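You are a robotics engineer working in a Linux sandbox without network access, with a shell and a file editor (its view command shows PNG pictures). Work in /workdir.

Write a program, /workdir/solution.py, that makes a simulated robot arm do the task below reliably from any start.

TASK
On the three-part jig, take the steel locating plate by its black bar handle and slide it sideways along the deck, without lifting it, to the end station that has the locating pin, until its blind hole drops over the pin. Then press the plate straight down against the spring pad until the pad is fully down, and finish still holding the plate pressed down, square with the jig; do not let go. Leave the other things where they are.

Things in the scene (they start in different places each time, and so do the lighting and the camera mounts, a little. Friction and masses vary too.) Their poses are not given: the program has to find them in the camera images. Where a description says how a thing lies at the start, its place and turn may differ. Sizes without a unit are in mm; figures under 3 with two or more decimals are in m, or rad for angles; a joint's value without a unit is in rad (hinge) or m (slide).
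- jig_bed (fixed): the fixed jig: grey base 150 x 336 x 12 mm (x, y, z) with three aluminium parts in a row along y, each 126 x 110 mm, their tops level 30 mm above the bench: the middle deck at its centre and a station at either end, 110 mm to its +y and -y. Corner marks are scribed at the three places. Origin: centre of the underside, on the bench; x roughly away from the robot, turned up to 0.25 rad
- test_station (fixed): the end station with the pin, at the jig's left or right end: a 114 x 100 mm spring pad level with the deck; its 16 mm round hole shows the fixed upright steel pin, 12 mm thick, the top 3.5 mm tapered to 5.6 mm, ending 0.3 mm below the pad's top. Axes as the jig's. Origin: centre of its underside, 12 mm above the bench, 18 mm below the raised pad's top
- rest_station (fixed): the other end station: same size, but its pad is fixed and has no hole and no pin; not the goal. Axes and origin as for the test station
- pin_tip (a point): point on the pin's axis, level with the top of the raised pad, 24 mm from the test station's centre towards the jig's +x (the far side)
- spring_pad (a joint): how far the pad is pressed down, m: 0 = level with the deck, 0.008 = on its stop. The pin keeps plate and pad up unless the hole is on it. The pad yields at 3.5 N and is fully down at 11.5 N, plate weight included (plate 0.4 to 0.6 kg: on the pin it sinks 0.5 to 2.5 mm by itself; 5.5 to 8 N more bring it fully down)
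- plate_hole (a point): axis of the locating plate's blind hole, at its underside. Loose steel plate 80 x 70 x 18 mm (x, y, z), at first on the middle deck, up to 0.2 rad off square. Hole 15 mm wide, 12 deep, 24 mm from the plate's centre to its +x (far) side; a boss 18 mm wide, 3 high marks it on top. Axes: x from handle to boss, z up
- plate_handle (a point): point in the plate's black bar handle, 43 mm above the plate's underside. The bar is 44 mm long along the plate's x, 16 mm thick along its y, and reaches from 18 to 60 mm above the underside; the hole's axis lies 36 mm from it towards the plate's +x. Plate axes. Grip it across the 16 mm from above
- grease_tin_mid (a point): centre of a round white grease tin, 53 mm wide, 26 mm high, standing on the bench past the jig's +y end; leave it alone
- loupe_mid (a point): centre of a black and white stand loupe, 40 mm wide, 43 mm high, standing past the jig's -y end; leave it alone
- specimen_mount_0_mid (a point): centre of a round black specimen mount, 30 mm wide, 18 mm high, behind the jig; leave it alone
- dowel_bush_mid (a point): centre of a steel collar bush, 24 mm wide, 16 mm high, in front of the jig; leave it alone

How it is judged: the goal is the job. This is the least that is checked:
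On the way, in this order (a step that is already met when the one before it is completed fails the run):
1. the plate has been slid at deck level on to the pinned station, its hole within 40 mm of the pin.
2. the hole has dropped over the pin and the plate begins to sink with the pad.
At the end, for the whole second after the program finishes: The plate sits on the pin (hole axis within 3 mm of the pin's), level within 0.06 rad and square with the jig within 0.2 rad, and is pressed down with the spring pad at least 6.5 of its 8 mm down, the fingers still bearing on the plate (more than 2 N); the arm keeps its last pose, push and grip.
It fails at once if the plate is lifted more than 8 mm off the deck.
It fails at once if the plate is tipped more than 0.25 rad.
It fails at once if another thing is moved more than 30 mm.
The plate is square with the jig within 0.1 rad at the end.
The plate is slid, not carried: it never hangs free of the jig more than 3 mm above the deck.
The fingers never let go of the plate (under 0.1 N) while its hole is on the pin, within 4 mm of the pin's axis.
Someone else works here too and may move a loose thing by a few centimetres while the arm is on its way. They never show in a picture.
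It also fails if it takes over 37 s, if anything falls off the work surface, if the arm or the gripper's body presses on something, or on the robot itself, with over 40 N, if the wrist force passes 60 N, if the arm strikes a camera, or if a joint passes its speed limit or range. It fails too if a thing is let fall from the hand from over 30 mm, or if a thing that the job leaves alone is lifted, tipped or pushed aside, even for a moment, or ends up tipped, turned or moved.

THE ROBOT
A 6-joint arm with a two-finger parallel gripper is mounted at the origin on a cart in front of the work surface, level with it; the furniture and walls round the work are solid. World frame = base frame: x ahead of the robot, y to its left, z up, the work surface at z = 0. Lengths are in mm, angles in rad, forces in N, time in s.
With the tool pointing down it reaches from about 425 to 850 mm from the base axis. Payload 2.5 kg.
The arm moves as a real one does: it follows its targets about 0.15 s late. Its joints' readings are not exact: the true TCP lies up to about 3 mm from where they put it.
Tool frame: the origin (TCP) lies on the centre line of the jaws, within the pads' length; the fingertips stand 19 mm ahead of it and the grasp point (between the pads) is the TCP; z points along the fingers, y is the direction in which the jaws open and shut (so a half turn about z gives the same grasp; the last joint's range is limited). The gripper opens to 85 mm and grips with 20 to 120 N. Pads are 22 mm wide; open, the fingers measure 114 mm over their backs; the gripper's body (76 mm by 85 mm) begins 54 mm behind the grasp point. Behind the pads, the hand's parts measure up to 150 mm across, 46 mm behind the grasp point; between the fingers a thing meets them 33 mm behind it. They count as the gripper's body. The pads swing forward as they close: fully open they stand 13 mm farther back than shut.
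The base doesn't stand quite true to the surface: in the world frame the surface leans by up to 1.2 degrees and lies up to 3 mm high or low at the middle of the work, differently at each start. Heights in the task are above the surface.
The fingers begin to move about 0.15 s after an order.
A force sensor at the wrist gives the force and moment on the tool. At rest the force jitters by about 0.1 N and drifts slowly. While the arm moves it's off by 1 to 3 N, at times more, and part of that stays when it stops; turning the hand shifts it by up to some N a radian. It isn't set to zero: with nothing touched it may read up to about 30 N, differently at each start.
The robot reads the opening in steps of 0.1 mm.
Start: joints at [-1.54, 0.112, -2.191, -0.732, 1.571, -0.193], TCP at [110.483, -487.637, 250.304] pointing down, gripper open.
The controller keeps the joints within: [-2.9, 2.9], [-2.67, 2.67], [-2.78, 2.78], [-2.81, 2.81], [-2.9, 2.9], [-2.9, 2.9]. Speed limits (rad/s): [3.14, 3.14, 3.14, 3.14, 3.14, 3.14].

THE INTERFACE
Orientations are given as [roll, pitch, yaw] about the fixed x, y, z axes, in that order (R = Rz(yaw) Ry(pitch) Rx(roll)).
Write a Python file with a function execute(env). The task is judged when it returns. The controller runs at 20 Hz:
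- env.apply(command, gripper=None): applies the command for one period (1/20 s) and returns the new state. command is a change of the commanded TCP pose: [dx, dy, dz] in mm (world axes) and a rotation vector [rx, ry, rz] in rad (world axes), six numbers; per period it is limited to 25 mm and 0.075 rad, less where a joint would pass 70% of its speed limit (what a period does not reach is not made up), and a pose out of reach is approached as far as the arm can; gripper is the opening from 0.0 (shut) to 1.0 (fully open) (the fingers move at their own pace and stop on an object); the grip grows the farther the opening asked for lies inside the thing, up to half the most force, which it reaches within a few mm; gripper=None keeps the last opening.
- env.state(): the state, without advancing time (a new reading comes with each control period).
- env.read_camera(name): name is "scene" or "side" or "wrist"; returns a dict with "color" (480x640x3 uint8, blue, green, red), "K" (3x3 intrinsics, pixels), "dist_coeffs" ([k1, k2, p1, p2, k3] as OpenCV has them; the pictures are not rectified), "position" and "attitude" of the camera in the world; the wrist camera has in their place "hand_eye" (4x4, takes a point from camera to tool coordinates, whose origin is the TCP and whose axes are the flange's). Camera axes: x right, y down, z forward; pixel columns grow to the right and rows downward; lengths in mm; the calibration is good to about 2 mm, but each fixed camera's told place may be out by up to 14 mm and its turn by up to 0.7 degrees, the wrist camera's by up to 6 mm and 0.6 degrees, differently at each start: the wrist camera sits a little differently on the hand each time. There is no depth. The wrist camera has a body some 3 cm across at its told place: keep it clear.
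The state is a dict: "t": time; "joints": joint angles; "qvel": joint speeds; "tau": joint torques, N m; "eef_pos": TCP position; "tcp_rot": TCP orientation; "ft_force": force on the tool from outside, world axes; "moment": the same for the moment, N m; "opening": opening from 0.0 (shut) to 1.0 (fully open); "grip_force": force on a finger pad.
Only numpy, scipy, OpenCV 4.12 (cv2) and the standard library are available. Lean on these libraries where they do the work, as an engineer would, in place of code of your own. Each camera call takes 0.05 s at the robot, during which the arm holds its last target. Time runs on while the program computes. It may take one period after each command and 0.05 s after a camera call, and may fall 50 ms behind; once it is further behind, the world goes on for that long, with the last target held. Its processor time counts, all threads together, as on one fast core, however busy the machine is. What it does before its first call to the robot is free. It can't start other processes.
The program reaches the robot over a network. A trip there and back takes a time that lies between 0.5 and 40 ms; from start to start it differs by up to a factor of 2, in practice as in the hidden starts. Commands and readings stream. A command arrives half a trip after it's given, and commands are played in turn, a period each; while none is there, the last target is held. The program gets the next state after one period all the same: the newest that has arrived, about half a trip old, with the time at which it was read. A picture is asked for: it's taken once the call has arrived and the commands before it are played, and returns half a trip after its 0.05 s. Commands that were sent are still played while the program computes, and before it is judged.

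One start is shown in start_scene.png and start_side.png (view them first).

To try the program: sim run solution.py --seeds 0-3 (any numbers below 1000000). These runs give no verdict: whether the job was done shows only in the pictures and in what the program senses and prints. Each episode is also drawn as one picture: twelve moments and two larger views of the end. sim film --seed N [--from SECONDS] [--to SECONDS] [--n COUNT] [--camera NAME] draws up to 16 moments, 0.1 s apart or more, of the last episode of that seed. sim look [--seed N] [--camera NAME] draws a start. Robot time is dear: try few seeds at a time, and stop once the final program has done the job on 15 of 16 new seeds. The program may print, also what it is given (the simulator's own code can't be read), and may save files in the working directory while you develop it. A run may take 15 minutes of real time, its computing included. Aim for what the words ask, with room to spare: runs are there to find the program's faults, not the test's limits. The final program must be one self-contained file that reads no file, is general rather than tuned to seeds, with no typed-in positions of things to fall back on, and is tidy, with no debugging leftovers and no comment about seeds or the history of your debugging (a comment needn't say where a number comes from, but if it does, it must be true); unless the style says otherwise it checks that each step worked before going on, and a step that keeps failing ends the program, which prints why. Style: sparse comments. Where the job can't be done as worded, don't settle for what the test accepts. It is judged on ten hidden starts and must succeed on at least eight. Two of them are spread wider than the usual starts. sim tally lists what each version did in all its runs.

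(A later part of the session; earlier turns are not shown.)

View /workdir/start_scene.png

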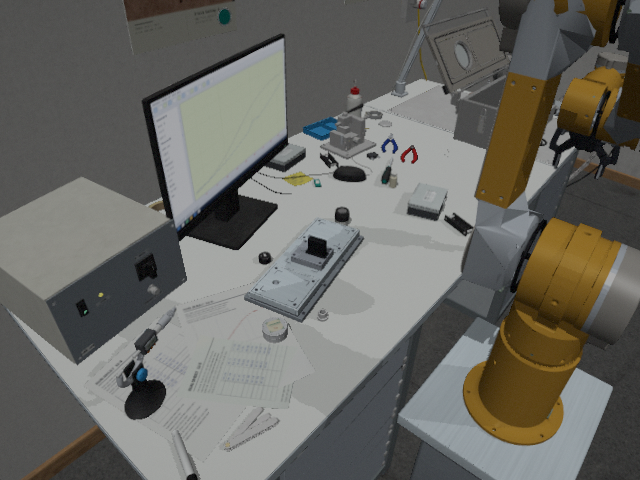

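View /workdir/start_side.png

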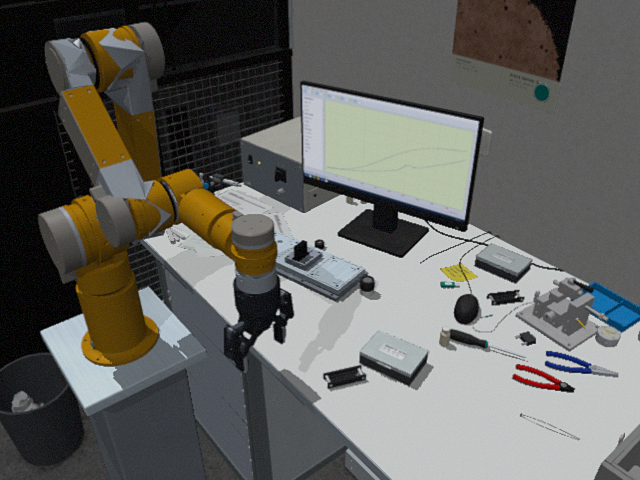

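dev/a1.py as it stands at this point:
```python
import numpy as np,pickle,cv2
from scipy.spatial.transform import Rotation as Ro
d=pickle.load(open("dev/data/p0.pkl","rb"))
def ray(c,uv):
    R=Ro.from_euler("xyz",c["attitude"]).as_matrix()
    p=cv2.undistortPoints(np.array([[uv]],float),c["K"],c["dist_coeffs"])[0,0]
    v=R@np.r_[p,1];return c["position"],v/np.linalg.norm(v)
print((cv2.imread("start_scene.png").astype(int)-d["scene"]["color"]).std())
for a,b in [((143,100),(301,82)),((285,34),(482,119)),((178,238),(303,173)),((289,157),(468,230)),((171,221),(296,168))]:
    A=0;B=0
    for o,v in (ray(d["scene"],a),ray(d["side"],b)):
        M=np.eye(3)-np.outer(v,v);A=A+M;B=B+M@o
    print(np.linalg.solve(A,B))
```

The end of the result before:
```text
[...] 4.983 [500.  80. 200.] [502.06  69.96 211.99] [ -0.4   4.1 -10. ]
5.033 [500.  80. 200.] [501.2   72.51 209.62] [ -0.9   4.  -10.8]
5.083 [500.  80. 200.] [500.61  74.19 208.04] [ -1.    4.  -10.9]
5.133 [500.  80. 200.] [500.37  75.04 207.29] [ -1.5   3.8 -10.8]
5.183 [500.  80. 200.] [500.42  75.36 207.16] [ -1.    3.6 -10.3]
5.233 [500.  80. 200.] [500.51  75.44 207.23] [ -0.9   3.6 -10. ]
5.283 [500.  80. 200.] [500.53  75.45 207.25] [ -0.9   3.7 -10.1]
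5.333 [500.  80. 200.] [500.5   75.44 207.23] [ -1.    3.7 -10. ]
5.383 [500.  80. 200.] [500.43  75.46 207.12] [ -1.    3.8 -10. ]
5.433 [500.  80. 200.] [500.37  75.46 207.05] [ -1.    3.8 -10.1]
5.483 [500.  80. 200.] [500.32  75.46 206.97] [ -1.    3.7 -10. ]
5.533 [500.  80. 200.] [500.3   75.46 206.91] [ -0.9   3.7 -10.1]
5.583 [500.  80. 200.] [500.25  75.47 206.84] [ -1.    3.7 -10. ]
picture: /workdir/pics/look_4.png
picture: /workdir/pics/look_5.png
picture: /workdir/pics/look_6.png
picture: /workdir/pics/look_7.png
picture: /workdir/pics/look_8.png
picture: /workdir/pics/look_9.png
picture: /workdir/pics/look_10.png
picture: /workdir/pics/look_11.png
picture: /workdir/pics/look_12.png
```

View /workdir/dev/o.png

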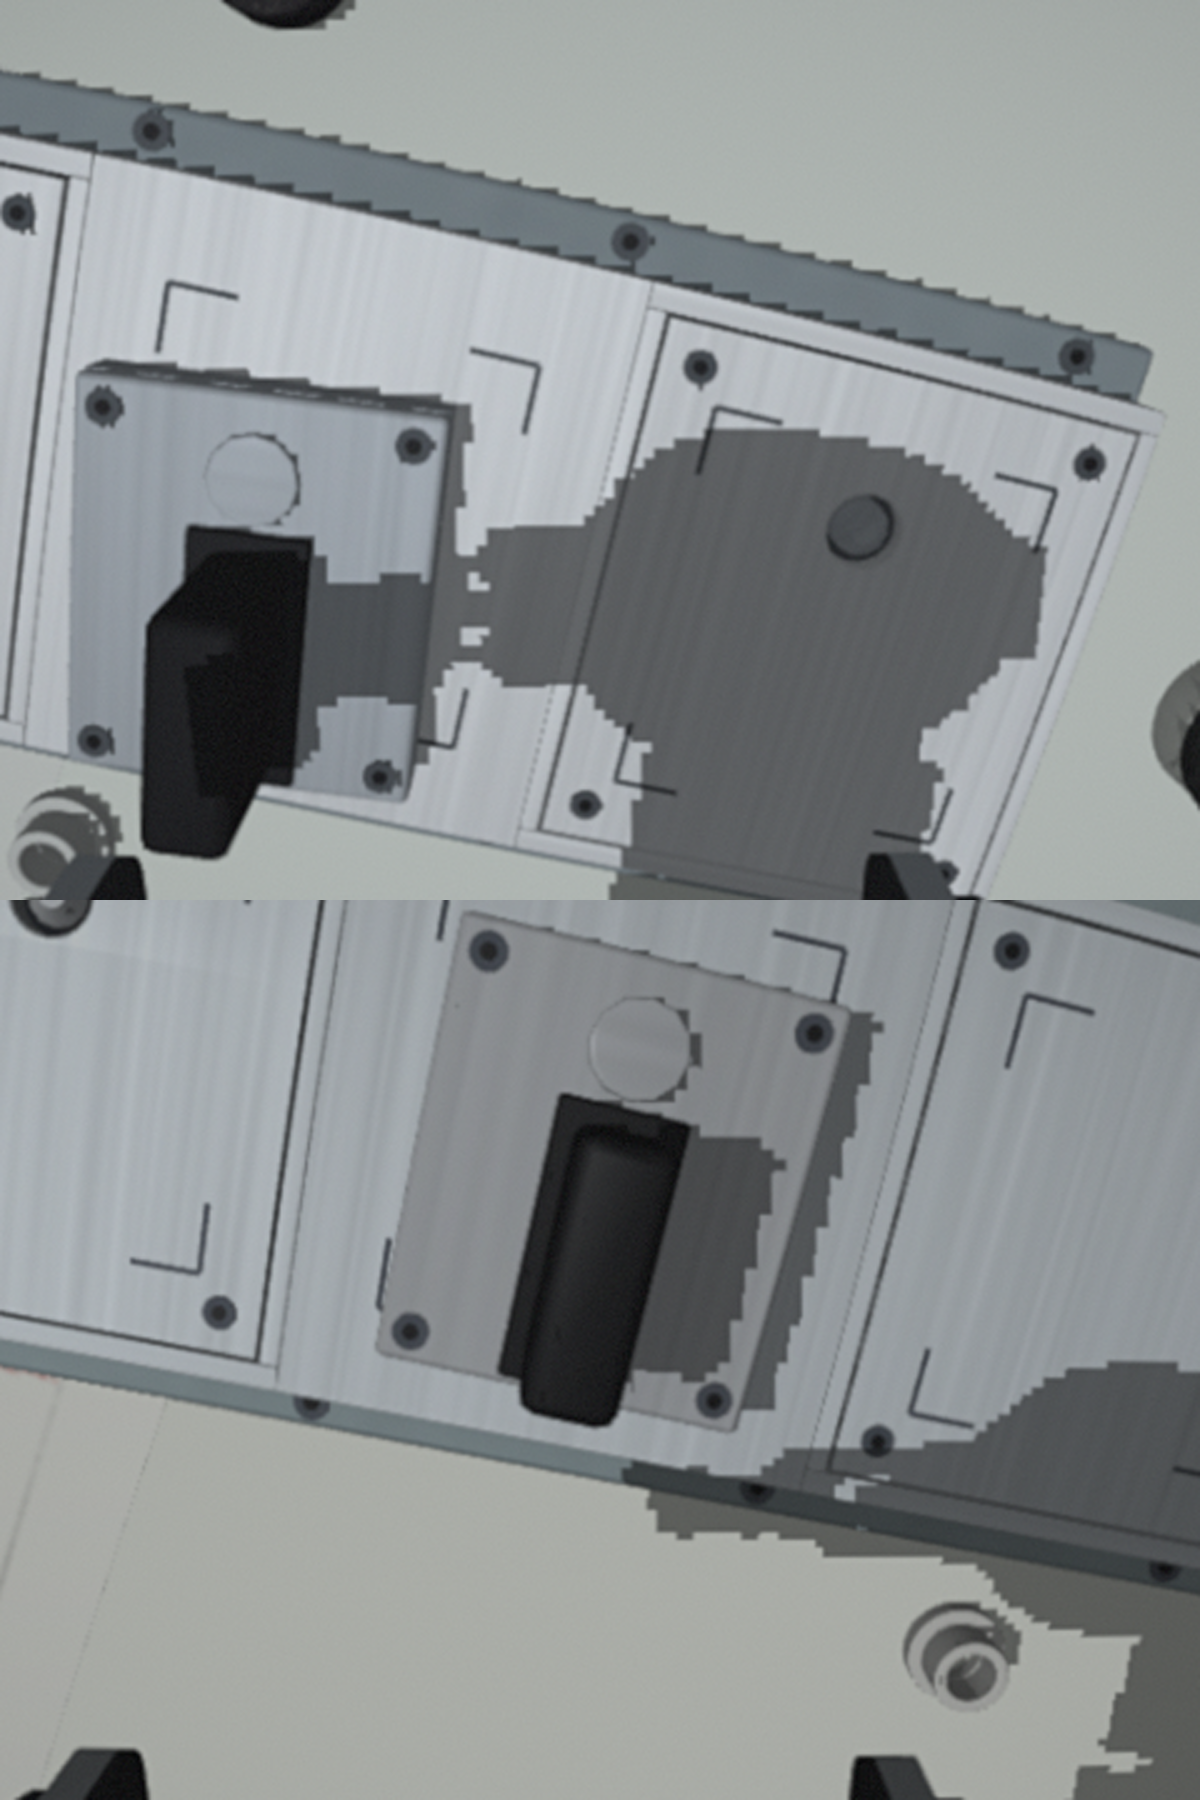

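```bash
cd /workdir; cat > dev/a4.py <<'E'
import numpy as np,pickle,cv2,glob
from scipy.spatial.transform import Rotation as Ro
from scipy.optimize import least_squares
ims=[cv2.resize(cv2.imread(f"pics/look_{i}.png")[150:370,150:450],None,fx=1.6,fy=1.6,interpolation=cv2.INTER_CUBIC) for i in range(4,13)]
cv2.imwrite("dev/o.png",np.vstack([np.hstack(ims[i:i+3]) for i in (0,3,6)]))
def T(r,p):
    M=np.eye(4);M[:3,:3]=r.as_matrix();M[:3,3]=p;return M
def cam(c,s): return T(Ro.from_euler("xyz",s["tcp_rot"]),s["eef_pos"])@c["hand_eye"]
def hit(c,s,uv,z):
    M=cam(c,s);p=cv2.undistortPoints(np.array([uv],float),c["K"],c["dist_coeffs"])[:,0]
    v=np.c_[p,np.ones(len(p))]@M[:3,:3].T
    return M[:3,3]+v*((z-M[2,3])/v[:,2])[:,None]
sh,log=pickle.load(open("dev/data/p1_59219.pkl","rb"))
n,c,s=[x for x in sh if x[0]=="wrist"][1]
pad=np.array([(722,50),(865,81),(705,211),(836,240),(1090,135),(1214,169),(1045,285),(1160,318)])-(640,0)
P=hit(c,s,pad[:7],30);print(P)
ey=(P[0]-P[5]);ey/=np.linalg.norm(ey);ex=np.cross(ey,[0,0,1]);o=(P[1]+P[3]+P[4]+P[6])/4
f=lambda Q:((Q-o)@np.c_[ex,ey]).round(1)
print(o,f(P))
print(f(hit(c,s,np.array([(742,18),(905,54),(1064,94),(1208,134)])-(640,0),13)))
Q=hit(c,s,np.array([(899,146),(1002,161),(886,261),(983,272),(948,171)])-(640,0),48);print(f(Q),np.linalg.norm(Q[0]-Q[1]),np.linalg.norm(Q[0]-Q[2]))
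print(f(hit(c,s,np.array([(1141,190),(729,63),(854,92),(1144,160),(1098,150)])-(640,0),30)))
E
python3 dev/a4.py
```

View /workdir/dev/o.png

```text
[[ 598.92244433  199.07227868   30.        ]
 [ 578.83604534  113.93472003   30.        ]
 [ 500.21250983  222.19279381   30.        ]
 [ 480.45427335  137.31584345   30.        ]
 [ 547.33488012  -21.24380925   30.        ]
 [ 527.37338183 -103.78519221   30.        ]
 [ 448.85827743    1.08698354   30.        ]]
[513.87086906  57.77343444  30.        ] [[  50.3  157.1]
 [  50.3   69.6]
 [ -51.1  156.9]
 [ -50.8   69.7]
 [  50.7  -69.2]
 [  50.3 -154.1]
 [ -50.2  -70.1]]
[[  71.2  154.7]
 [  71.    51.4]
 [  70.7  -50.6]
 [  70.5 -151.3]]
[[ 19.9  40.9]
 [ 25.  -18.5]
 [-50.4  34.7]
 [-43.9 -24.8]
 [ 12.2  10.4]] 59.637916619790786 70.58512103325532
[[  25.8 -111.6]
 [  43.6  151.8]
 [  42.6   74.8]
 [  44.3 -107.1]
 [  43.2  -76.8]]
```

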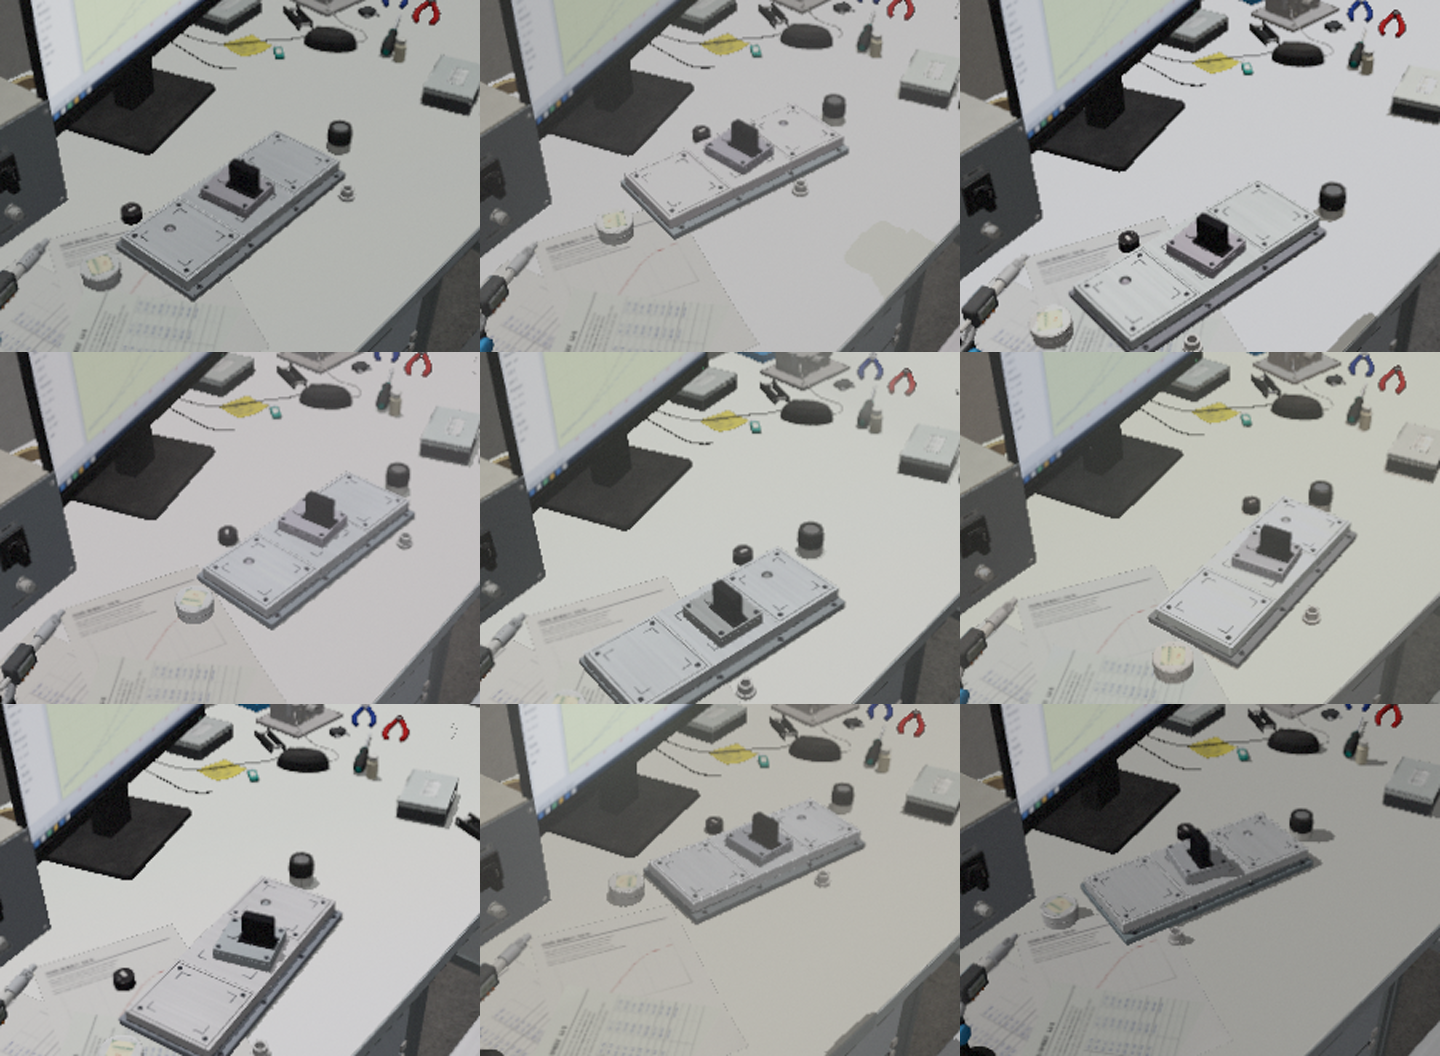

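```bash
cd /workdir; python3 -c "
import cv2,numpy as np
cv2.imwrite('dev/o.png',cv2.resize(np.hstack([cv2.imread('dev/scene.png')[:330,:400],cv2.imread('dev/side.png')[:330,200:600]]),None,fx=2,fy=2,interpolation=cv2.INTER_CUBIC))"
```

View /workdir/dev/o.png

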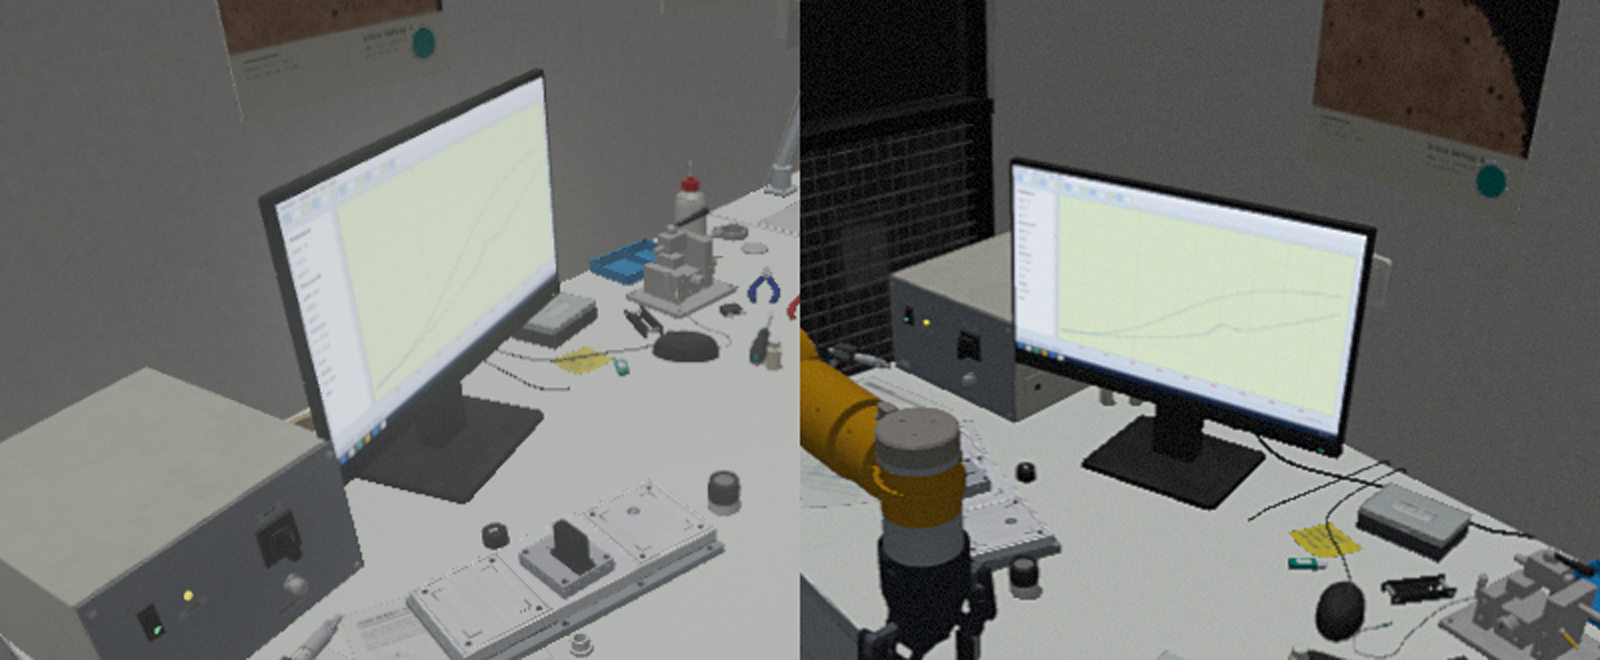

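```bash
cd /workdir; sed -i 's/^for a,b in .*/for a,b in [((137.5,103),(307,82.5)),((271,39),(484,117.5)),((170,233),(307.5,173.5)),((278,138),(469,220)),((232,251),(342,232)),((181,283),(307,210))]:/' dev/a1.py; python3 dev/a1.py
cat > dev/a5.py <<'E'
import numpy as np,pickle,cv2,glob
from scipy.spatial.transform import Rotation as Ro
from scipy.optimize import least_squares
np.set_printoptions(precision=2,suppress=True,linewidth=150)
def T(v):
    M=np.eye(4);M[:3,:3]=Ro.from_rotvec(v[3:]).as_matrix();M[:3,3]=v[:3];return M
def tool(s):
    M=np.eye(4);M[:3,:3]=Ro.from_euler("xyz",s["tcp_rot"]).as_matrix();M[:3,3]=s["eef_pos"];return M
def proj(c,M,P):
    q=P@M[:3,:3].T+M[:3,3];x=q[...,:2]/q[...,2:];r=(x*x).sum(-1,keepdims=True)
    return x*(1+c["dist_coeffs"][0]*r)*c["K"][0,0]+c["K"][:2,2]
def grid(xs,ys,z):
    X,Y=np.meshgrid(xs,ys,indexing="ij");return np.stack([X,Y,np.full_like(X,z)],-1)
def ortho(c,M,G):
    g=cv2.cvtColor(c["color"],cv2.COLOR_BGR2GRAY).astype(np.float32)
    return cv2.remap(g,proj(c,M,G).astype(np.float32),None,cv2.INTER_LINEAR)
def templ(res):
    a=np.arange(-18,19)*res;r=np.hypot(*np.meshgrid(a,a))
    return cv2.GaussianBlur(np.where(r<1.5,.15,np.where(r<3.3,.4,1.)).astype(np.float32),(0,0),1.5)
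TM=templ(.25)
def find(c,M,p,s):
    a=np.arange(-18-4*s,19+4*s)*.25
    im=ortho(c,M,grid(p[0]+a,p[1]+a,p[2]))
    if (im==0).any(): return
    n=cv2.matchTemplate(im,TM,cv2.TM_CCOEFF_NORMED);i,j=np.unravel_index(n.argmax(),n.shape)
    if n.max()<.7 or min(i,j)==0 or max(i,j)==len(n)-1:return
    pk=lambda a,b,c:(a-c)/(2*(a-2*b+c))
    q=p+[(i+pk(*n[i-1:i+2,j])-4*s)*.25,(j+pk(*n[i,j-1:j+2])-4*s)*.25,0]
    return proj(c,M,q)
def model(g):
    pad=[(a*g[0],s*110+b*g[1],30+g[7]) for s in(-1,1) for a in(-1,1) for b in(-1,1)]
    base=[(g[2],s*y,g[5]) for s in(-1,1) for y in g[3:5]]
    pl=[(a*g[8],b*g[9],30+g[6]) for a in(-1,1) for b in(-1,1)]
    return np.array(pad+base),np.array(pl)
g0=np.array([49.5,42.5,69,50,150,13,19,0.3,33.5,28.5])
init={"59219":((0,2),[(21,88),(423,178),(156,163),(237,174)]),"28069":((0,2),[(68,91),(504,124),(239,59),(326,44)]),"69218":((0,2),[(88,163),(509,92),(258,70),(342,88)])}
D=[]
for k in init:
    sh,_=pickle.load(open(f"dev/data/p1_{k}.pkl","rb"));V=[(c,tool(s)) for n,c,s in sh if n=="wrist"]
    c,W=V[0];M=np.linalg.inv(W@c["hand_eye"])
    G=grid(np.arange(350,720.),np.arange(-280,300.),30);im=ortho(c,M,G)
    tm=cv2.resize(TM,(9,9),interpolation=cv2.INTER_AREA)
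    def search(im,pts,G):
        S=cv2.dilate(cv2.matchTemplate(cv2.copyMakeBorder(im,4,4,4,4,1),tm,cv2.TM_CCOEFF_NORMED),np.ones((5,5)))
        best=(-9,)
        for y in np.arange(-.5,.5,.015):
            q=pts@T([0,0,0,0,0,y])[:3,:3].T
            A=sum(np.roll(S,(-round(a),-round(b)),(0,1)) for a,b,_ in q)
            i=np.unravel_index(A.argmax(),A.shape);best=max(best,(A.max()/len(pts),*G[i][:2],y))
        return best
    J,Pl=model(g0)
    b=search(im,J[:8],G);G2=grid(np.arange(b[1]-80,b[1]+80),np.arange(b[2]-80,b[2]+80),49);b2=search(ortho(c,M,G2),Pl,G2);print(b,b2)
    j=np.array([b[1],b[2],0,0,0,b[3]]);pp=np.linalg.inv(T(j))@[b2[1],b2[2],0,1]
    D.append(dict(V=V,x=np.r_[j,np.zeros(6),pp[:2],b2[3]-b[3]]))
def Ms(x,c,W):
    M=np.linalg.inv(W@c["hand_eye"]@T(x[6:12]))@T(x[:6]);return M,M@T([x[12],x[13],0,0,0,x[14]])
g=g0
for s in (5,3,2):
    J,Pl=model(g)
    for d in D:
        d["o"]=[]
        for c,W in d["V"]:
            M=Ms(d["x"],c,W)
            for w,pts in enumerate((J,Pl)):
                for i,p in enumerate(pts):
                    u=find(c,M[w],p,s)
                    if u is not None:d["o"].append((c,W,w,i,u))
    def res(z,raw=False):
        pts=model(z[:10]);r=[]
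        for k,d in enumerate(D):
            x=z[10+15*k:25+15*k];cache={id(c):Ms(x,c,W) for c,W in d["V"]}
            r+=[proj(c,cache[id(c)][w],pts[w][i])-u for c,W,w,i,u in d["o"]]
            if not raw:r+=[x[6:9]/10,x[9:12]/.02]
        if not raw:r.append([(z[7]-.3)*10])
        return np.concatenate(r)
    o=least_squares(res,np.r_[g,np.concatenate([d["x"] for d in D])],loss="soft_l1",f_scale=.3,x_scale="jac")
    g=o.x[:10]
    for k,d in enumerate(D):d["x"]=o.x[10+15*k:25+15*k]
    r=res(o.x,1);print(g,len(r)//2,r.std(),np.abs(r).max())
for d in D:x=d["x"];print(x[:3],np.degrees(x[3:6]),x[6:9],np.degrees(x[9:12]),x[12:])
outs=[]
for d in D:
    c,W=d["V"][1];outs.append(ortho(c,Ms(d["x"],c,W)[0],grid(np.arange(80,-80,-.25),np.arange(175,-175,-.25),30)))
cv2.imwrite("dev/o.png",np.vstack(outs))
E
python3 dev/a5.py
```

```text
33.948229177853534
[706.07331975 178.63074612 433.58578136]
[ 856.23956942 -325.74006225  423.5971509 ]
[701.23532188 183.05753956 148.1308889 ]
[ 855.56283814 -320.9780164   139.01264635]
[707.20075053  26.95814912   1.50264263]
[699.23442419 191.36498328  14.21609015]
(np.float32(0.79989606), np.float64(513.0), np.float64(60.0), np.float64(-0.22999999999999976)) (np.float32(0.94884646), np.float64(503.0), np.float64(70.0), np.float64(-0.13999999999999968))
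(np.float32(0.81437933), np.float64(577.0), np.float64(5.0), np.float64(0.23500000000000065)) (np.float32(0.94829774), np.float64(581.0), np.float64(1.0), np.float64(0.10000000000000053))
(np.float32(0.9096273), np.float64(571.0), np.float64(2.0), np.float64(-0.19999999999999973)) (np.float32(0.955842), np.float64(563.0), np.float64(2.0), np.float64(-0.1699999999999997))
[ 49.03  42.05  69.24  50.07 150.39  11.7   17.24   0.3   34.13  29.12] 119 0.25070476088500654 1.0631153161656925
[ 49.04  42.05  69.27  50.06 150.44  11.6   17.25   0.3   34.12  29.12] 123 0.25050537618350777 0.9746276641556051
[ 49.03  42.05  69.29  50.05 150.38  11.8   17.23   0.3   34.13  29.12] 127 0.26695819000707693 1.5317438685071068
[515.33  55.11   7.46] [  0.8    0.16 -13.61] [ 0.   -0.08 -0.02] [-0.03  0.49  0.4 ] [-12.25   8.7    0.09]
[578.93   3.76   1.6 ] [ 0.15  0.58 13.15] [ 0.03 -0.03 -0.  ] [-0.    0.16  0.26] [ 1.   -4.12 -0.08]
[571.48   3.09   1.7 ] [  0.83  -0.28 -11.37] [ 0.02 -0.11 -0.07] [-0.14 -0.07 -0.23] [-8.46 -1.57 -0.03]
[ WARN:0@3.934] global loadsave.cpp:1063 imwrite_ Unsupported depth image for selected encoder is fallbacked to CV_8U.
```

View /workdir/dev/o.png

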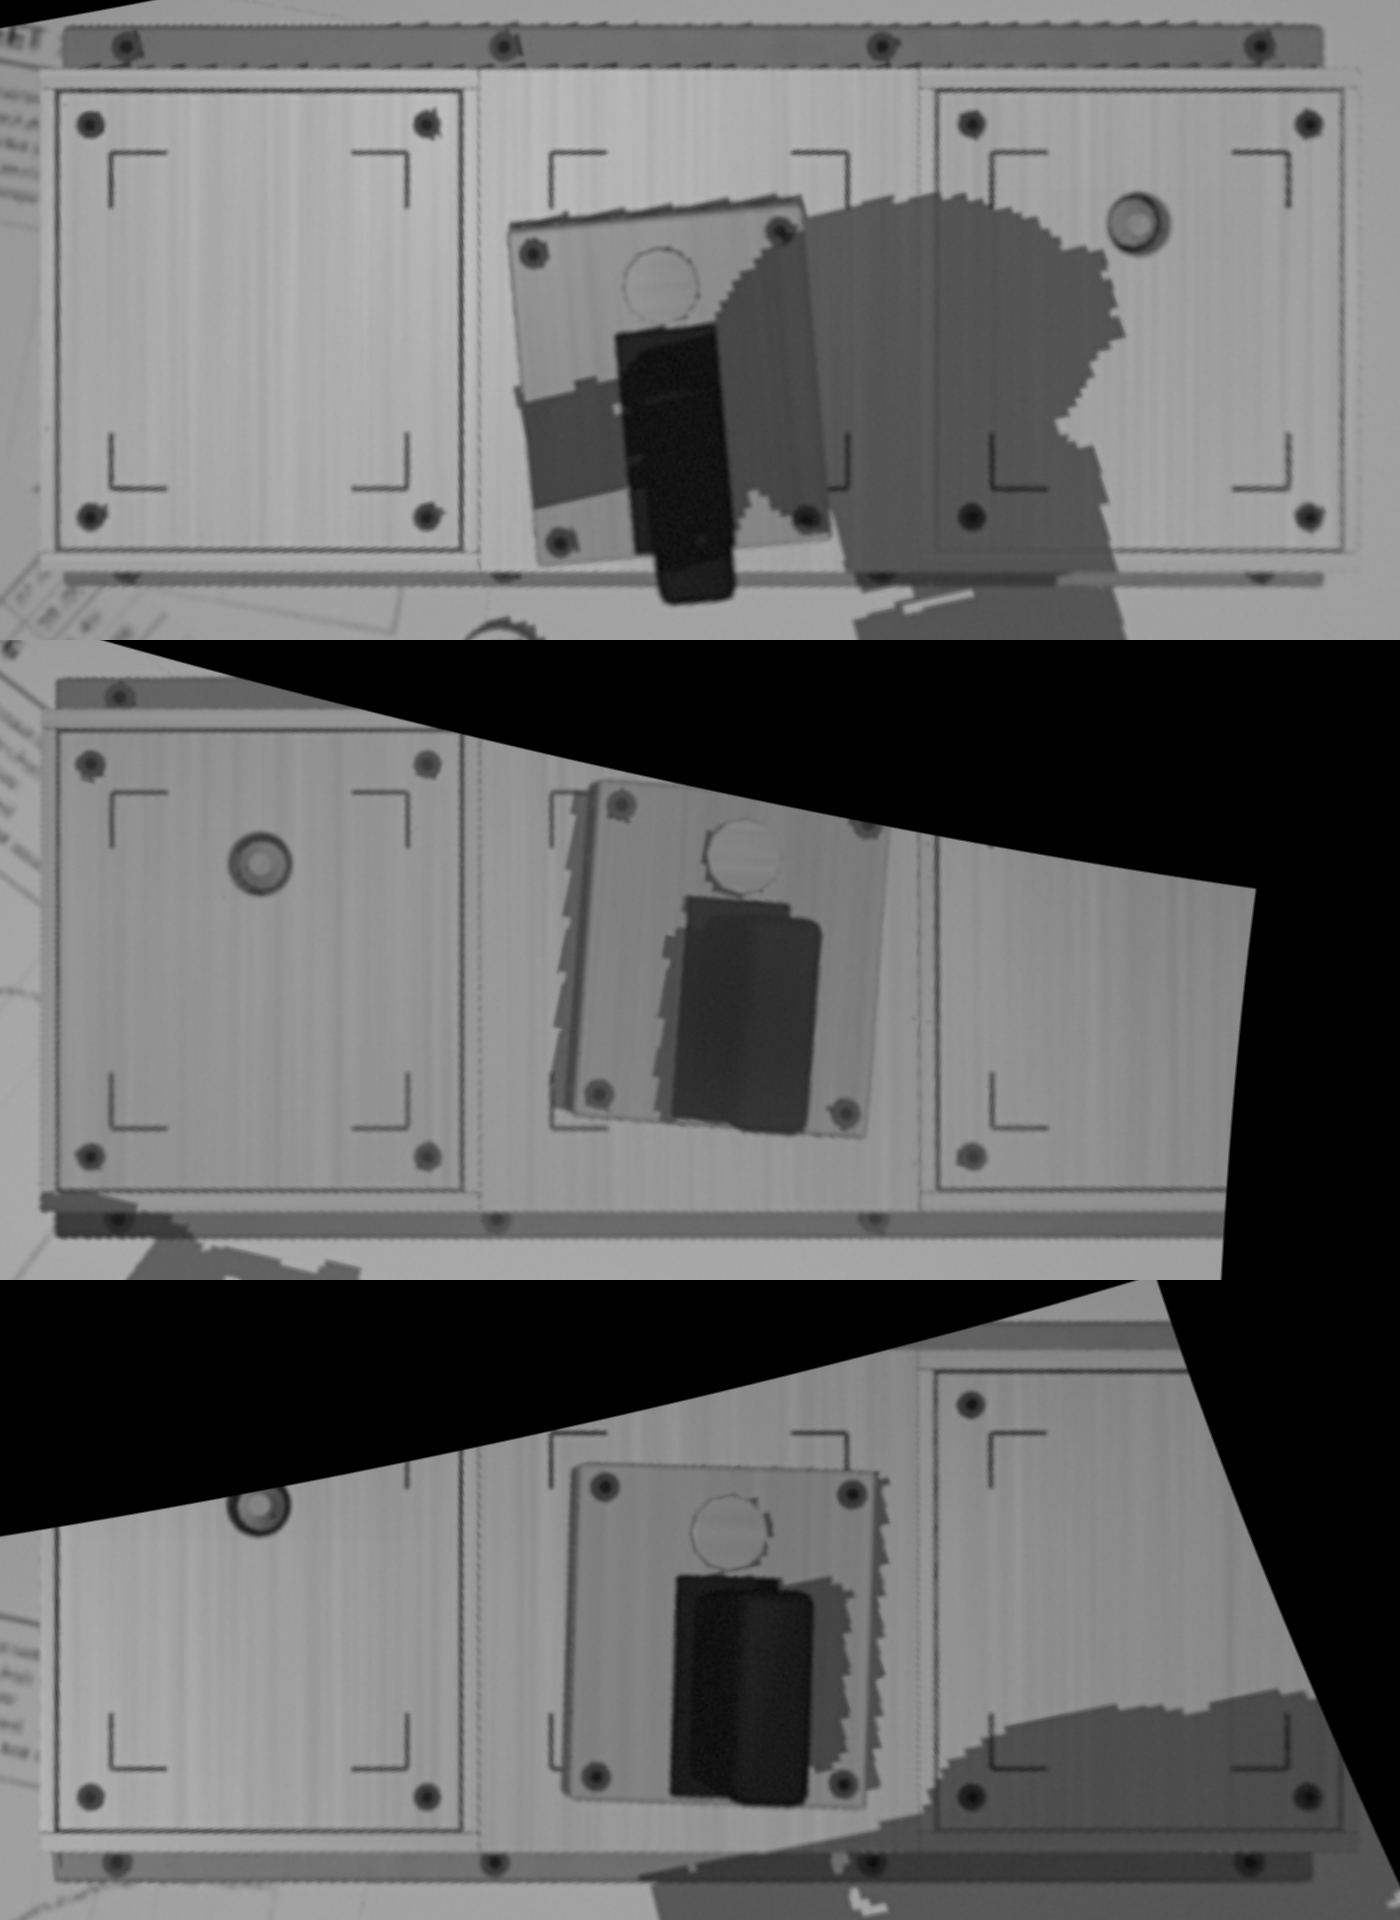

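```bash
cd /workdir; cat > solution.py <<'E'
"""Slide the locating plate on to the jig's pin and hold it pressed down. Units: mm, rad, N, s."""
from collections import namedtuple

import cv2
import numpy as np
from scipy.optimize import least_squares
from scipy.spatial.transform import Rotation

DT = 0.05
TIME_LIMIT = 35.5

# Jig frame: origin at the centre of the deck's top. Plate frame: centre of its underside.
DECK_HEIGHT = 30.0
STATION_Y = 110.0
HOLE_X = 24.0
HANDLE_X = -12.0
GRIP_Z = 46.0
HOVER_Z = 105.0
BAR_WIDTH = 16.0
PAD_TRAVEL = 8.0

# Screw heads, measured in wrist camera pictures.
PAD_SCREWS = np.array([(x, s + y, 0.3) for s in (-STATION_Y, STATION_Y) for x in (-49, 49) for y in (-42, 42)])
BASE_SCREWS = np.array([(69, y, -17.7) for y in (-150, -50, 50, 150)])
JIG_SCREWS = np.vstack([PAD_SCREWS, BASE_SCREWS])
PLATE_SCREWS = np.array([(x, y, 18.3) for x in (-34, 34) for y in (-29, 29)])

SEARCH_POSES = [(540, 0, 330), (520, 110, 330), (540, -130, 330)]
SLIDE_FORCE = 2.5
PRESS_FORCE = 16.0


class Failure(Exception):
    pass


def pose(xyz=(0, 0, 0), rotvec=(0, 0, 0)):
    m = np.eye(4)
    m[:3, :3] = Rotation.from_rotvec(rotvec).as_matrix()
    m[:3, 3] = xyz
    return m


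def planar(x, y, yaw=0.0, z=0.0):
    return pose((x, y, z), (0, 0, yaw))


def tool_down(x, y, z, yaw=0.0):
    return planar(x, y, yaw, z) @ pose(rotvec=(np.pi, 0, 0))


def transform(m, points):
    return points @ m[:3, :3].T + m[:3, 3]


def yaw_of(m):
    return np.arctan2(m[1, 0], m[0, 0])


def turn_between(a, b):
    return Rotation.from_matrix(b[:3, :3] @ a[:3, :3].T).as_rotvec()


inv = np.linalg.inv


# ---------------------------------------------------------------- vision

View = namedtuple("View", "grey K dist hand_eye tool")


def project(view, to_camera, points):
    q = transform(to_camera, points)
    x, y = q[..., 0] / q[..., 2], q[..., 1] / q[..., 2]
    k1, k2, p1, p2, k3 = view.dist
    r2 = np.minimum(x * x + y * y, 1.5)
    radial = 1 + r2 * (k1 + r2 * (k2 + r2 * k3))
    u = x * radial + 2 * p1 * x * y + p2 * (r2 + 2 * x * x)
    v = y * radial + 2 * p2 * x * y + p1 * (r2 + 2 * y * y)
    return np.stack([view.K[0, 0] * u + view.K[0, 2], view.K[1, 1] * v + view.K[1, 2]], -1)


def sample(view, to_camera, points):
    return cv2.remap(view.grey, project(view, to_camera, points).astype(np.float32), None,
                     cv2.INTER_LINEAR, borderMode=cv2.BORDER_REPLICATE)


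def grid(centre, half_x, half_y, step):
    xs, ys = (np.arange(-round(h / step), round(h / step) + 1) * step for h in (half_x, half_y))
    return np.stack(np.meshgrid(xs, ys, [0.0], indexing="ij"), -1)[:, :, 0] + centre


def screw_template():
    r = np.linalg.norm(grid(0, 4.5, 4.5, 0.25), axis=-1)
    shade = np.select([r < 1.5, r < 3.4], [0.15, 0.4], 1.0).astype(np.float32)
    return cv2.GaussianBlur(shade, (0, 0), 1.5)


SCREW_FINE = screw_template()
SCREW_COARSE = cv2.resize(SCREW_FINE, (9, 9), interpolation=cv2.INTER_AREA)


def search_pattern(view, to_camera, screws, half_x, half_y, max_yaw):
    """Planar pose, in the frame that to_camera starts from, where the screw pattern fits best."""
    points = grid((0, 0, screws[0, 2]), half_x, half_y, 1.0)
    image = cv2.copyMakeBorder(sample(view, to_camera, points), 4, 4, 4, 4, cv2.BORDER_REPLICATE)
    score = np.clip(cv2.matchTemplate(image, SCREW_COARSE, cv2.TM_CCOEFF_NORMED), 0, 1) ** 3
    score *= np.clip(cv2.morphologyEx(np.log(image + 5), cv2.MORPH_BLACKHAT, np.ones((9, 9)))[4:-4, 4:-4] / 0.2, 0, 1)
    radius = np.linalg.norm(screws[:, :2], axis=1).max()
    slack = 7 if radius > 100 else 3
    score = cv2.blur(cv2.dilate(score, np.ones((slack, slack))), (3, 3))
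    pad = int(radius) + 2
    padded = np.pad(score, pad)
    rows, cols = score.shape
    best = (-1.0, None)
    for yaw in np.arange(-max_yaw, max_yaw, 0.5 * slack / radius):
        shifts = np.rint(transform(planar(pad, pad, yaw), screws)[:, :2]).astype(int)
        total = sum(padded[i:i + rows, j:j + cols] for i, j in shifts)
        _, peak, _, (j, i) = cv2.minMaxLoc(total)
        if peak > best[0]:
            best = (peak, planar(*points[i, j, :2], yaw))
    return best[1]


def find_screws(view, to_camera, screws, reach):
    """The screws seen within reach of their expected places, and where they were seen."""
    expected, seen = [], []
    for screw in screws:
        u, v = project(view, to_camera, screw)
        if not (10 < u < view.grey.shape[1] - 10 and 10 < v < view.grey.shape[0] - 10):
            continue
        patch = sample(view, to_camera, grid(screw, 4.5 + reach, 4.5 + reach, 0.25))
        score = cv2.matchTemplate(patch, SCREW_FINE, cv2.TM_CCOEFF_NORMED)
        _, peak, _, (j, i) = cv2.minMaxLoc(score)
        if peak < 0.72 or min(i, j) == 0 or max(i, j) == len(score) - 1:
            continue
        fine = [(a - c) / (2 * (a - 2 * b + c) - 1e-9) for a, b, c in (score[i - 1:i + 2, j], score[i, j - 1:j + 2])]
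        expected.append(screw)
        seen.append(screw + (0.25 * (i + fine[0]) - reach, 0.25 * (j + fine[1]) - reach, 0))
    return np.reshape(expected, (-1, 3)), np.reshape(seen, (-1, 3))


def track(view, to_camera, screws, reach, least):
    """Planar correction to the pose of a screw pattern; None if too few screws agree."""
    expected, seen = find_screws(view, to_camera, screws, reach)
    while len(expected) >= least:
        a, b = expected[:, :2] @ (1, 1j), seen[:, :2] @ (1, 1j)
        yaw = np.angle(np.vdot(a - a.mean(), b - b.mean()))
        shift = b.mean() - np.exp(1j * yaw) * a.mean()
        errors = np.abs(np.exp(1j * yaw) * a + shift - b)
        if errors.max() < 1.0:
            return planar(shift.real, shift.imag, yaw)
        expected, seen = np.delete(expected, errors.argmax(), 0), np.delete(seen, errors.argmax(), 0)
    return None


class JigModel:
    """The jig's pose and the camera's mounting error, fitted together to all views."""

    def __init__(self, view):
        self.guess = planar(*view.tool[:2, 3], z=DECK_HEIGHT)
        self.set(np.zeros(12))
        self.guess = self.guess @ search_pattern(view, self.to_camera(view), PAD_SCREWS, 200, 290, 0.45)
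        self.set(np.zeros(12))
        self.sightings = []

    def set(self, params):
        self.params = params
        self.jig = self.guess @ pose(params[:3], params[3:6])
        self.mount = pose(params[6:9], params[9:])

    def to_camera(self, view):
        return inv(view.tool @ view.hand_eye @ self.mount) @ self.jig

    def pixel_errors(self, sighting):
        view, screws, pixels = sighting
        return project(view, self.to_camera(view), screws) - pixels

    def residuals(self, params):
        self.set(params)
        errors = np.concatenate([self.pixel_errors(s).ravel() for s in self.sightings]) / 0.4
        softened = errors / (1 + (errors / 2) ** 2) ** 0.25
        return np.r_[softened, params[2] / 3, params[3:5] / 0.015, params[6:9] / 3.5, params[9:] / 0.006]

    def add(self, view, least):
        """Refit with this view; leave the model unchanged if too few screws in it agree."""
        before = self.params
        for reach in (7, 2):
            to_camera = self.to_camera(view)
            screws, seen = find_screws(view, to_camera, JIG_SCREWS, reach)
            if len(screws) < least:
                break
            self.sightings.append((view, screws, project(view, to_camera, seen)))
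            self.set(least_squares(self.residuals, self.params, x_scale=([1] * 3 + [0.003] * 3) * 2,
                                   ftol=1e-3, max_nfev=12).x)
            if reach == 2 and (np.linalg.norm(self.pixel_errors(self.sightings[-1]), axis=1) < 1.5).sum() >= least:
                return True
            self.sightings.pop()
        self.set(before)
        return False

    def pin_contrast(self, side):
        """How much darker than the pad a ring at a station's pin place is, as a log ratio."""
        angles = np.linspace(0, 2 * np.pi, 36, endpoint=False)
        radii = np.r_[np.arange(5.5, 8, 0.5), 9.5, 10, 10.5]
        centre = np.array([HOLE_X, side * STATION_Y, 0])
        rings = centre + radii[:, None, None] * np.c_[np.cos(angles), np.sin(angles), 0 * angles]
        contrasts = []
        for view, _, _ in self.sightings:
            pixels = project(view, self.to_camera(view), rings)
            if pixels.min() > 0 and pixels[..., 0].max() < view.grey.shape[1] and pixels[..., 1].max() < 330:
                shade = np.log(sample(view, self.to_camera(view), rings) + 1)
                contrasts.append(np.median(shade[-3:].mean(0) - shade[:-3].min(0)))
        return np.median(contrasts) if contrasts else 0.0

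    def track_plate(self, view, guess, least=2):
        fix = track(view, self.to_camera(view) @ guess, PLATE_SCREWS, 4, least)
        return None if fix is None else guess @ fix

    def find_plate(self, view):
        guess = search_pattern(view, self.to_camera(view), PLATE_SCREWS, 95, 120, 0.7)
        return self.track_plate(view, guess, least=3)


# ---------------------------------------------------------------- arm

class Arm:
    def __init__(self, env):
        self.env = env
        self.state = env.state()
        self.target = self.tool
        self.force_zero = np.array(self.state["ft_force"])

    @property
    def tool(self):
        return pose(self.state["eef_pos"], Rotation.from_euler("xyz", self.state["tcp_rot"]).as_rotvec())

    @property
    def force(self):
        return self.state["ft_force"] - self.force_zero

    def step(self, target=None, gripper=None):
        if self.state["t"] > TIME_LIMIT:
            raise Failure("out of time")
        target = self.target if target is None else target
        command = np.r_[target[:3, 3] - self.target[:3, 3], turn_between(self.target, target)]
        self.state = self.env.apply(command, gripper)
        self.target = target

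    def shift(self, offset):
        self.step(pose(offset) @ self.target)

    def wait(self, periods):
        """Hold the target and return the mean force."""
        forces = []
        for _ in range(periods):
            self.step()
            forces.append(self.force)
        return np.mean(forces, axis=0)

    def settle(self):
        self.wait(4)
        for _ in range(16):
            last = self.tool
            self.step()
            if np.linalg.norm(self.tool[:3, 3] - last[:3, 3]) < 0.1 and np.abs(self.state["qvel"]).max() < 0.01:
                return

    def tare(self):
        self.force_zero = self.force_zero + self.wait(3)

    def path(self, goal, speed, turn_rate, arc=False):
        """Targets from here to goal at the given mean speeds, straight or in an arc round the base."""
        start = self.target
        a, b, turn = start[:3, 3], goal[:3, 3], turn_between(start, goal)
        distance = np.linalg.norm(b - a)
        duration = max(distance / speed, np.linalg.norm(turn) / turn_rate, np.sqrt(distance / 150), 0.3)
        for u in (1 - np.cos(np.linspace(0, np.pi, int(duration / DT) + 2)[1:])) / 2:
            p = a + u * (b - a)
            if arc:
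                xy = complex(*a[:2]) * (complex(*b[:2]) / complex(*a[:2])) ** u
                p[:2] = xy.real, xy.imag
            target = pose(rotvec=u * turn) @ start
            target[:3, 3] = p
            yield target

    def move(self, goal, speed=200, arc=False, guard=np.inf):
        """Move through free space; False if stopped by a force over guard."""
        for target in self.path(goal, speed, 0.8, arc):
            self.step(target)
            if np.linalg.norm(self.force) > guard:
                return False
        self.settle()
        return np.linalg.norm(self.force) < guard

    def look(self):
        shot = self.env.read_camera("wrist")
        self.step()
        grey = cv2.cvtColor(shot["color"], cv2.COLOR_BGR2GRAY).astype(np.float32)
        return View(grey, np.array(shot["K"]), np.ravel(shot["dist_coeffs"]), np.array(shot["hand_eye"]), self.tool)


# ---------------------------------------------------------------- the job

def find_jig(arm):
    for place in SEARCH_POSES:
        arm.move(tool_down(*place), speed=260, arc=True)
        arm.target = arm.tool  # the reading at the very start is not the controller's target
        view = arm.look()
        model = JigModel(view)
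        if model.add(view, least=6):
            return model
    raise Failure("the jig was not found")


def survey(arm, model):
    """Views with the hand turned both ways tell the camera's mounting error from the jig's place."""
    for yaw, height in ((-0.5, 215), (0.5, 215), (0.0, 170)):
        arm.move(model.jig @ tool_down(-20, 0, height, yaw))
        model.add(arm.look(), least=5)
    if len(model.sightings) < 3:
        raise Failure("the jig could not be measured closely")
    left, right = model.pin_contrast(1), model.pin_contrast(-1)
    print("pin", left, right)
    if abs(left - right) < 0.06:
        raise Failure("could not tell which station has the pin")
    return 1 if left > right else -1


def reach_handle(arm, model):
    """Bring the open jaws round the handle. The plate may be moved meanwhile, so look at each stage."""
    view = model.sightings[-1][0]
    for _ in range(4):
        plate = model.find_plate(view)
        if plate is None:
            arm.move(model.jig @ tool_down(-20, 0, 170))
            view = arm.look()
            continue
        hover = model.jig @ plate @ tool_down(HANDLE_X, 0, HOVER_Z)
        arm.move(hover)
        view = arm.look()
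        model.add(view, least=3)
        plate = model.find_plate(view)
        if plate is None:
            continue
        hover = model.jig @ plate @ tool_down(HANDLE_X, 0, HOVER_Z)
        if np.linalg.norm(hover[:3, 3] - arm.target[:3, 3]) > 6:
            continue
        arm.tare()
        if arm.move(model.jig @ plate @ tool_down(HANDLE_X, 0, GRIP_Z), speed=50, guard=10):
            now = model.track_plate(arm.look(), plate)
            print("at grip", plate[:2, 3], yaw_of(plate), None if now is None else (now[:2, 3], yaw_of(now)))
            if now is not None and np.linalg.norm(now[:2, 3] - plate[:2, 3]) < 2.5:
                return now
        arm.move(hover)
        view = arm.look()
    raise Failure("could not get the jaws round the handle")


def grip(arm):
    arm.tare()
    arm.step(gripper=(BAR_WIDTH + 6) / 85)
    for _ in range(30):
        arm.step()
        if arm.state["opening"] * 85 < BAR_WIDTH + 8:
            break
    for width in np.arange(BAR_WIDTH + 5, BAR_WIDTH - 8, -1.0):
        arm.step(gripper=width / 85)
    arm.wait(8)
    width = arm.state["opening"] * 85
    print("grip", width, arm.state["grip_force"], arm.force)
    if abs(width - BAR_WIDTH) > 4 or arm.state["grip_force"] < 15:
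        raise Failure(f"no grip on the handle (opening {width:.1f} mm)")


def run(arm):
    model = find_jig(arm)
    side = survey(arm, model)
    plate = reach_handle(arm, model)
    print(arm.state["t"], side, model.params.round(4), [np.abs(model.pixel_errors(s)).max().round(2) for s in model.sightings], [len(s[1]) for s in model.sightings])
    grip(arm)
    arm.look()
    for i in range(40):
        arm.shift((0, 0, -0.04))
        if arm.force[2] > 15:
            break
    arm.wait(20)
    for i in range(70):
        arm.shift((0, 0, 0.04))
    arm.wait(20)
    for i in range(70):
        arm.shift((0, 0, -0.04))
        if arm.force[2] > 0:
            break
    arm.wait(20)
    arm.look()


def execute(env):
    try:
        run(Arm(env))
    except Failure as reason:
        print(f"Stopped: {reason}")
E
cat > dev/mk.py <<'E'
import sys
src=open(sys.argv[1] if len(sys.argv)>1 else "/workdir/solution.py").read()
src+='''

_execute=execute
def execute(env):
    import pickle
    np.set_printoptions(precision=3,suppress=True,linewidth=170)
    log=[]
    class E:
        def state(s):
            r=env.state();log.append(("state",None,r));return r
        def apply(s,c,g=None):
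            r=env.apply(c,g);log.append(("apply",(np.array(c),g),r));return r
        def read_camera(s,n):
            r=env.read_camera(n);log.append(("cam",n,r));return r
    try:
        _execute(E())
        for i in range(24): E().apply(np.zeros(6))
        E().read_camera("wrist")
    finally:
        import time
        name="/workdir/dev/data/r_%d.pkl"%(time.time()*10%1e6)
        pickle.dump(log,open(name,"wb"));print(name)
'''
open("/workdir/dev/rec.py","w").write(src)
E
cat > dev/off.py <<'E'
import sys,pickle,time,numpy as np,cv2
sys.path.insert(0,"/workdir");from solution import *
cv2.setNumThreads(1)
np.set_printoptions(precision=3,suppress=True,linewidth=170)
for k in ("59219","28069","69218"):
    sh,_=pickle.load(open(f"dev/data/p1_{k}.pkl","rb"))
    V=[View(cv2.cvtColor(c["color"],6).astype("f4"),c["K"],c["dist_coeffs"],c["hand_eye"],pose(s["eef_pos"],Rotation.from_euler("xyz",s["tcp_rot"]).as_rotvec())) for n,c,s in sh if n=="wrist"]
    t=time.process_time();m=JigModel(V[0]);print(m.guess[:3,3],time.process_time()-t)
    for v in V:
        t=time.process_time();ok=m.add(v,4);t1=time.process_time();p=m.find_plate(v)
        print(ok,m.params,None if p is None else (p[:2,3],yaw_of(p).round(3)),round(t1-t,3),round(time.process_time()-t1,3))
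    print(m.pin_contrast(1),m.pin_contrast(-1))
E
OMP_NUM_THREADS=1 python3 dev/off.py
```

```text
[514.123  60.577  30.   ] 0.06774916399999997
True [ 2.346 -3.444  3.42   0.017  0.002 -0.002 -0.017 -1.396  4.441  0.001  0.004  0.001] (array([-11.944,   8.481]), np.float64(0.093)) 0.033 0.012
True [ 3.226 -4.086  3.159  0.017  0.001 -0.004 -0.012 -1.299  4.101  0.003  0.006  0.003] (array([-11.806,   8.388]), np.float64(0.095)) 0.028 0.012
True [ 2.627 -4.899  3.219  0.016  0.004 -0.007 -0.004 -1.439  4.141 -0.     0.007  0.006] None 0.028 0.012
True [ 2.748 -5.348  3.208  0.014  0.003 -0.007 -0.007 -1.427  4.132 -0.     0.008  0.006] (array([-11.95,   8.52]), np.float64(0.093)) 0.033 0.012
0.005278349 0.69807464
[579.113   5.959  30.   ] 0.049527640999999956
True [ 0.15  -1.175  0.774  0.005  0.004  0.003 -0.001 -0.328  1.002  0.001  0.001  0.   ] (array([ 1.056, -4.149]), np.float64(-0.078)) 0.022 0.011
True [ 0.229 -1.081  0.709  0.006  0.002  0.002  0.002 -0.301  0.922  0.001  0.     0.001] (array([ 1.235, -3.985]), np.float64(-0.076)) 0.017 0.01
False [ 0.229 -1.081  0.709  0.006  0.002  0.002  0.002 -0.301  0.922  0.001  0.     0.001] (array([ 0.578, -4.453]), np.float64(-0.08)) 0.002 0.009
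True [-0.271 -1.779  0.82   0.003  0.005  0.002 -0.007 -0.342  1.084  0.     0.002  0.003] None 0.021 0.009
0.81369734 0.0033929348
[571.992   1.908  30.   ] 0.04863045099999996
True [ 0.161 -0.592  0.785  0.011 -0.002  0.007 -0.001 -0.332  1.015 -0.001  0.002  0.001] (array([-8.477, -1.607]), np.float64(-0.031)) 0.024 0.01
True [-1.969  1.727  0.723  0.018 -0.001  0.009  0.002 -0.314  0.943 -0.005 -0.005 -0.004] (array([-8.366, -1.461]), np.float64(-0.03)) 0.018 0.01
True [-1.035 -0.74   0.736  0.012 -0.006  0.011 -0.003 -0.377  0.914 -0.004  0.002 -0.003] (array([-8.271, -1.829]), np.float64(-0.032)) 0.027 0.011
True [-1.062  0.631  0.763  0.014 -0.005  0.011  0.008 -0.427  0.922 -0.003 -0.001 -0.004] (array([-8.264, -1.548]), np.float64(-0.031)) 0.027 0.011
1.4216459 0.008426547
```

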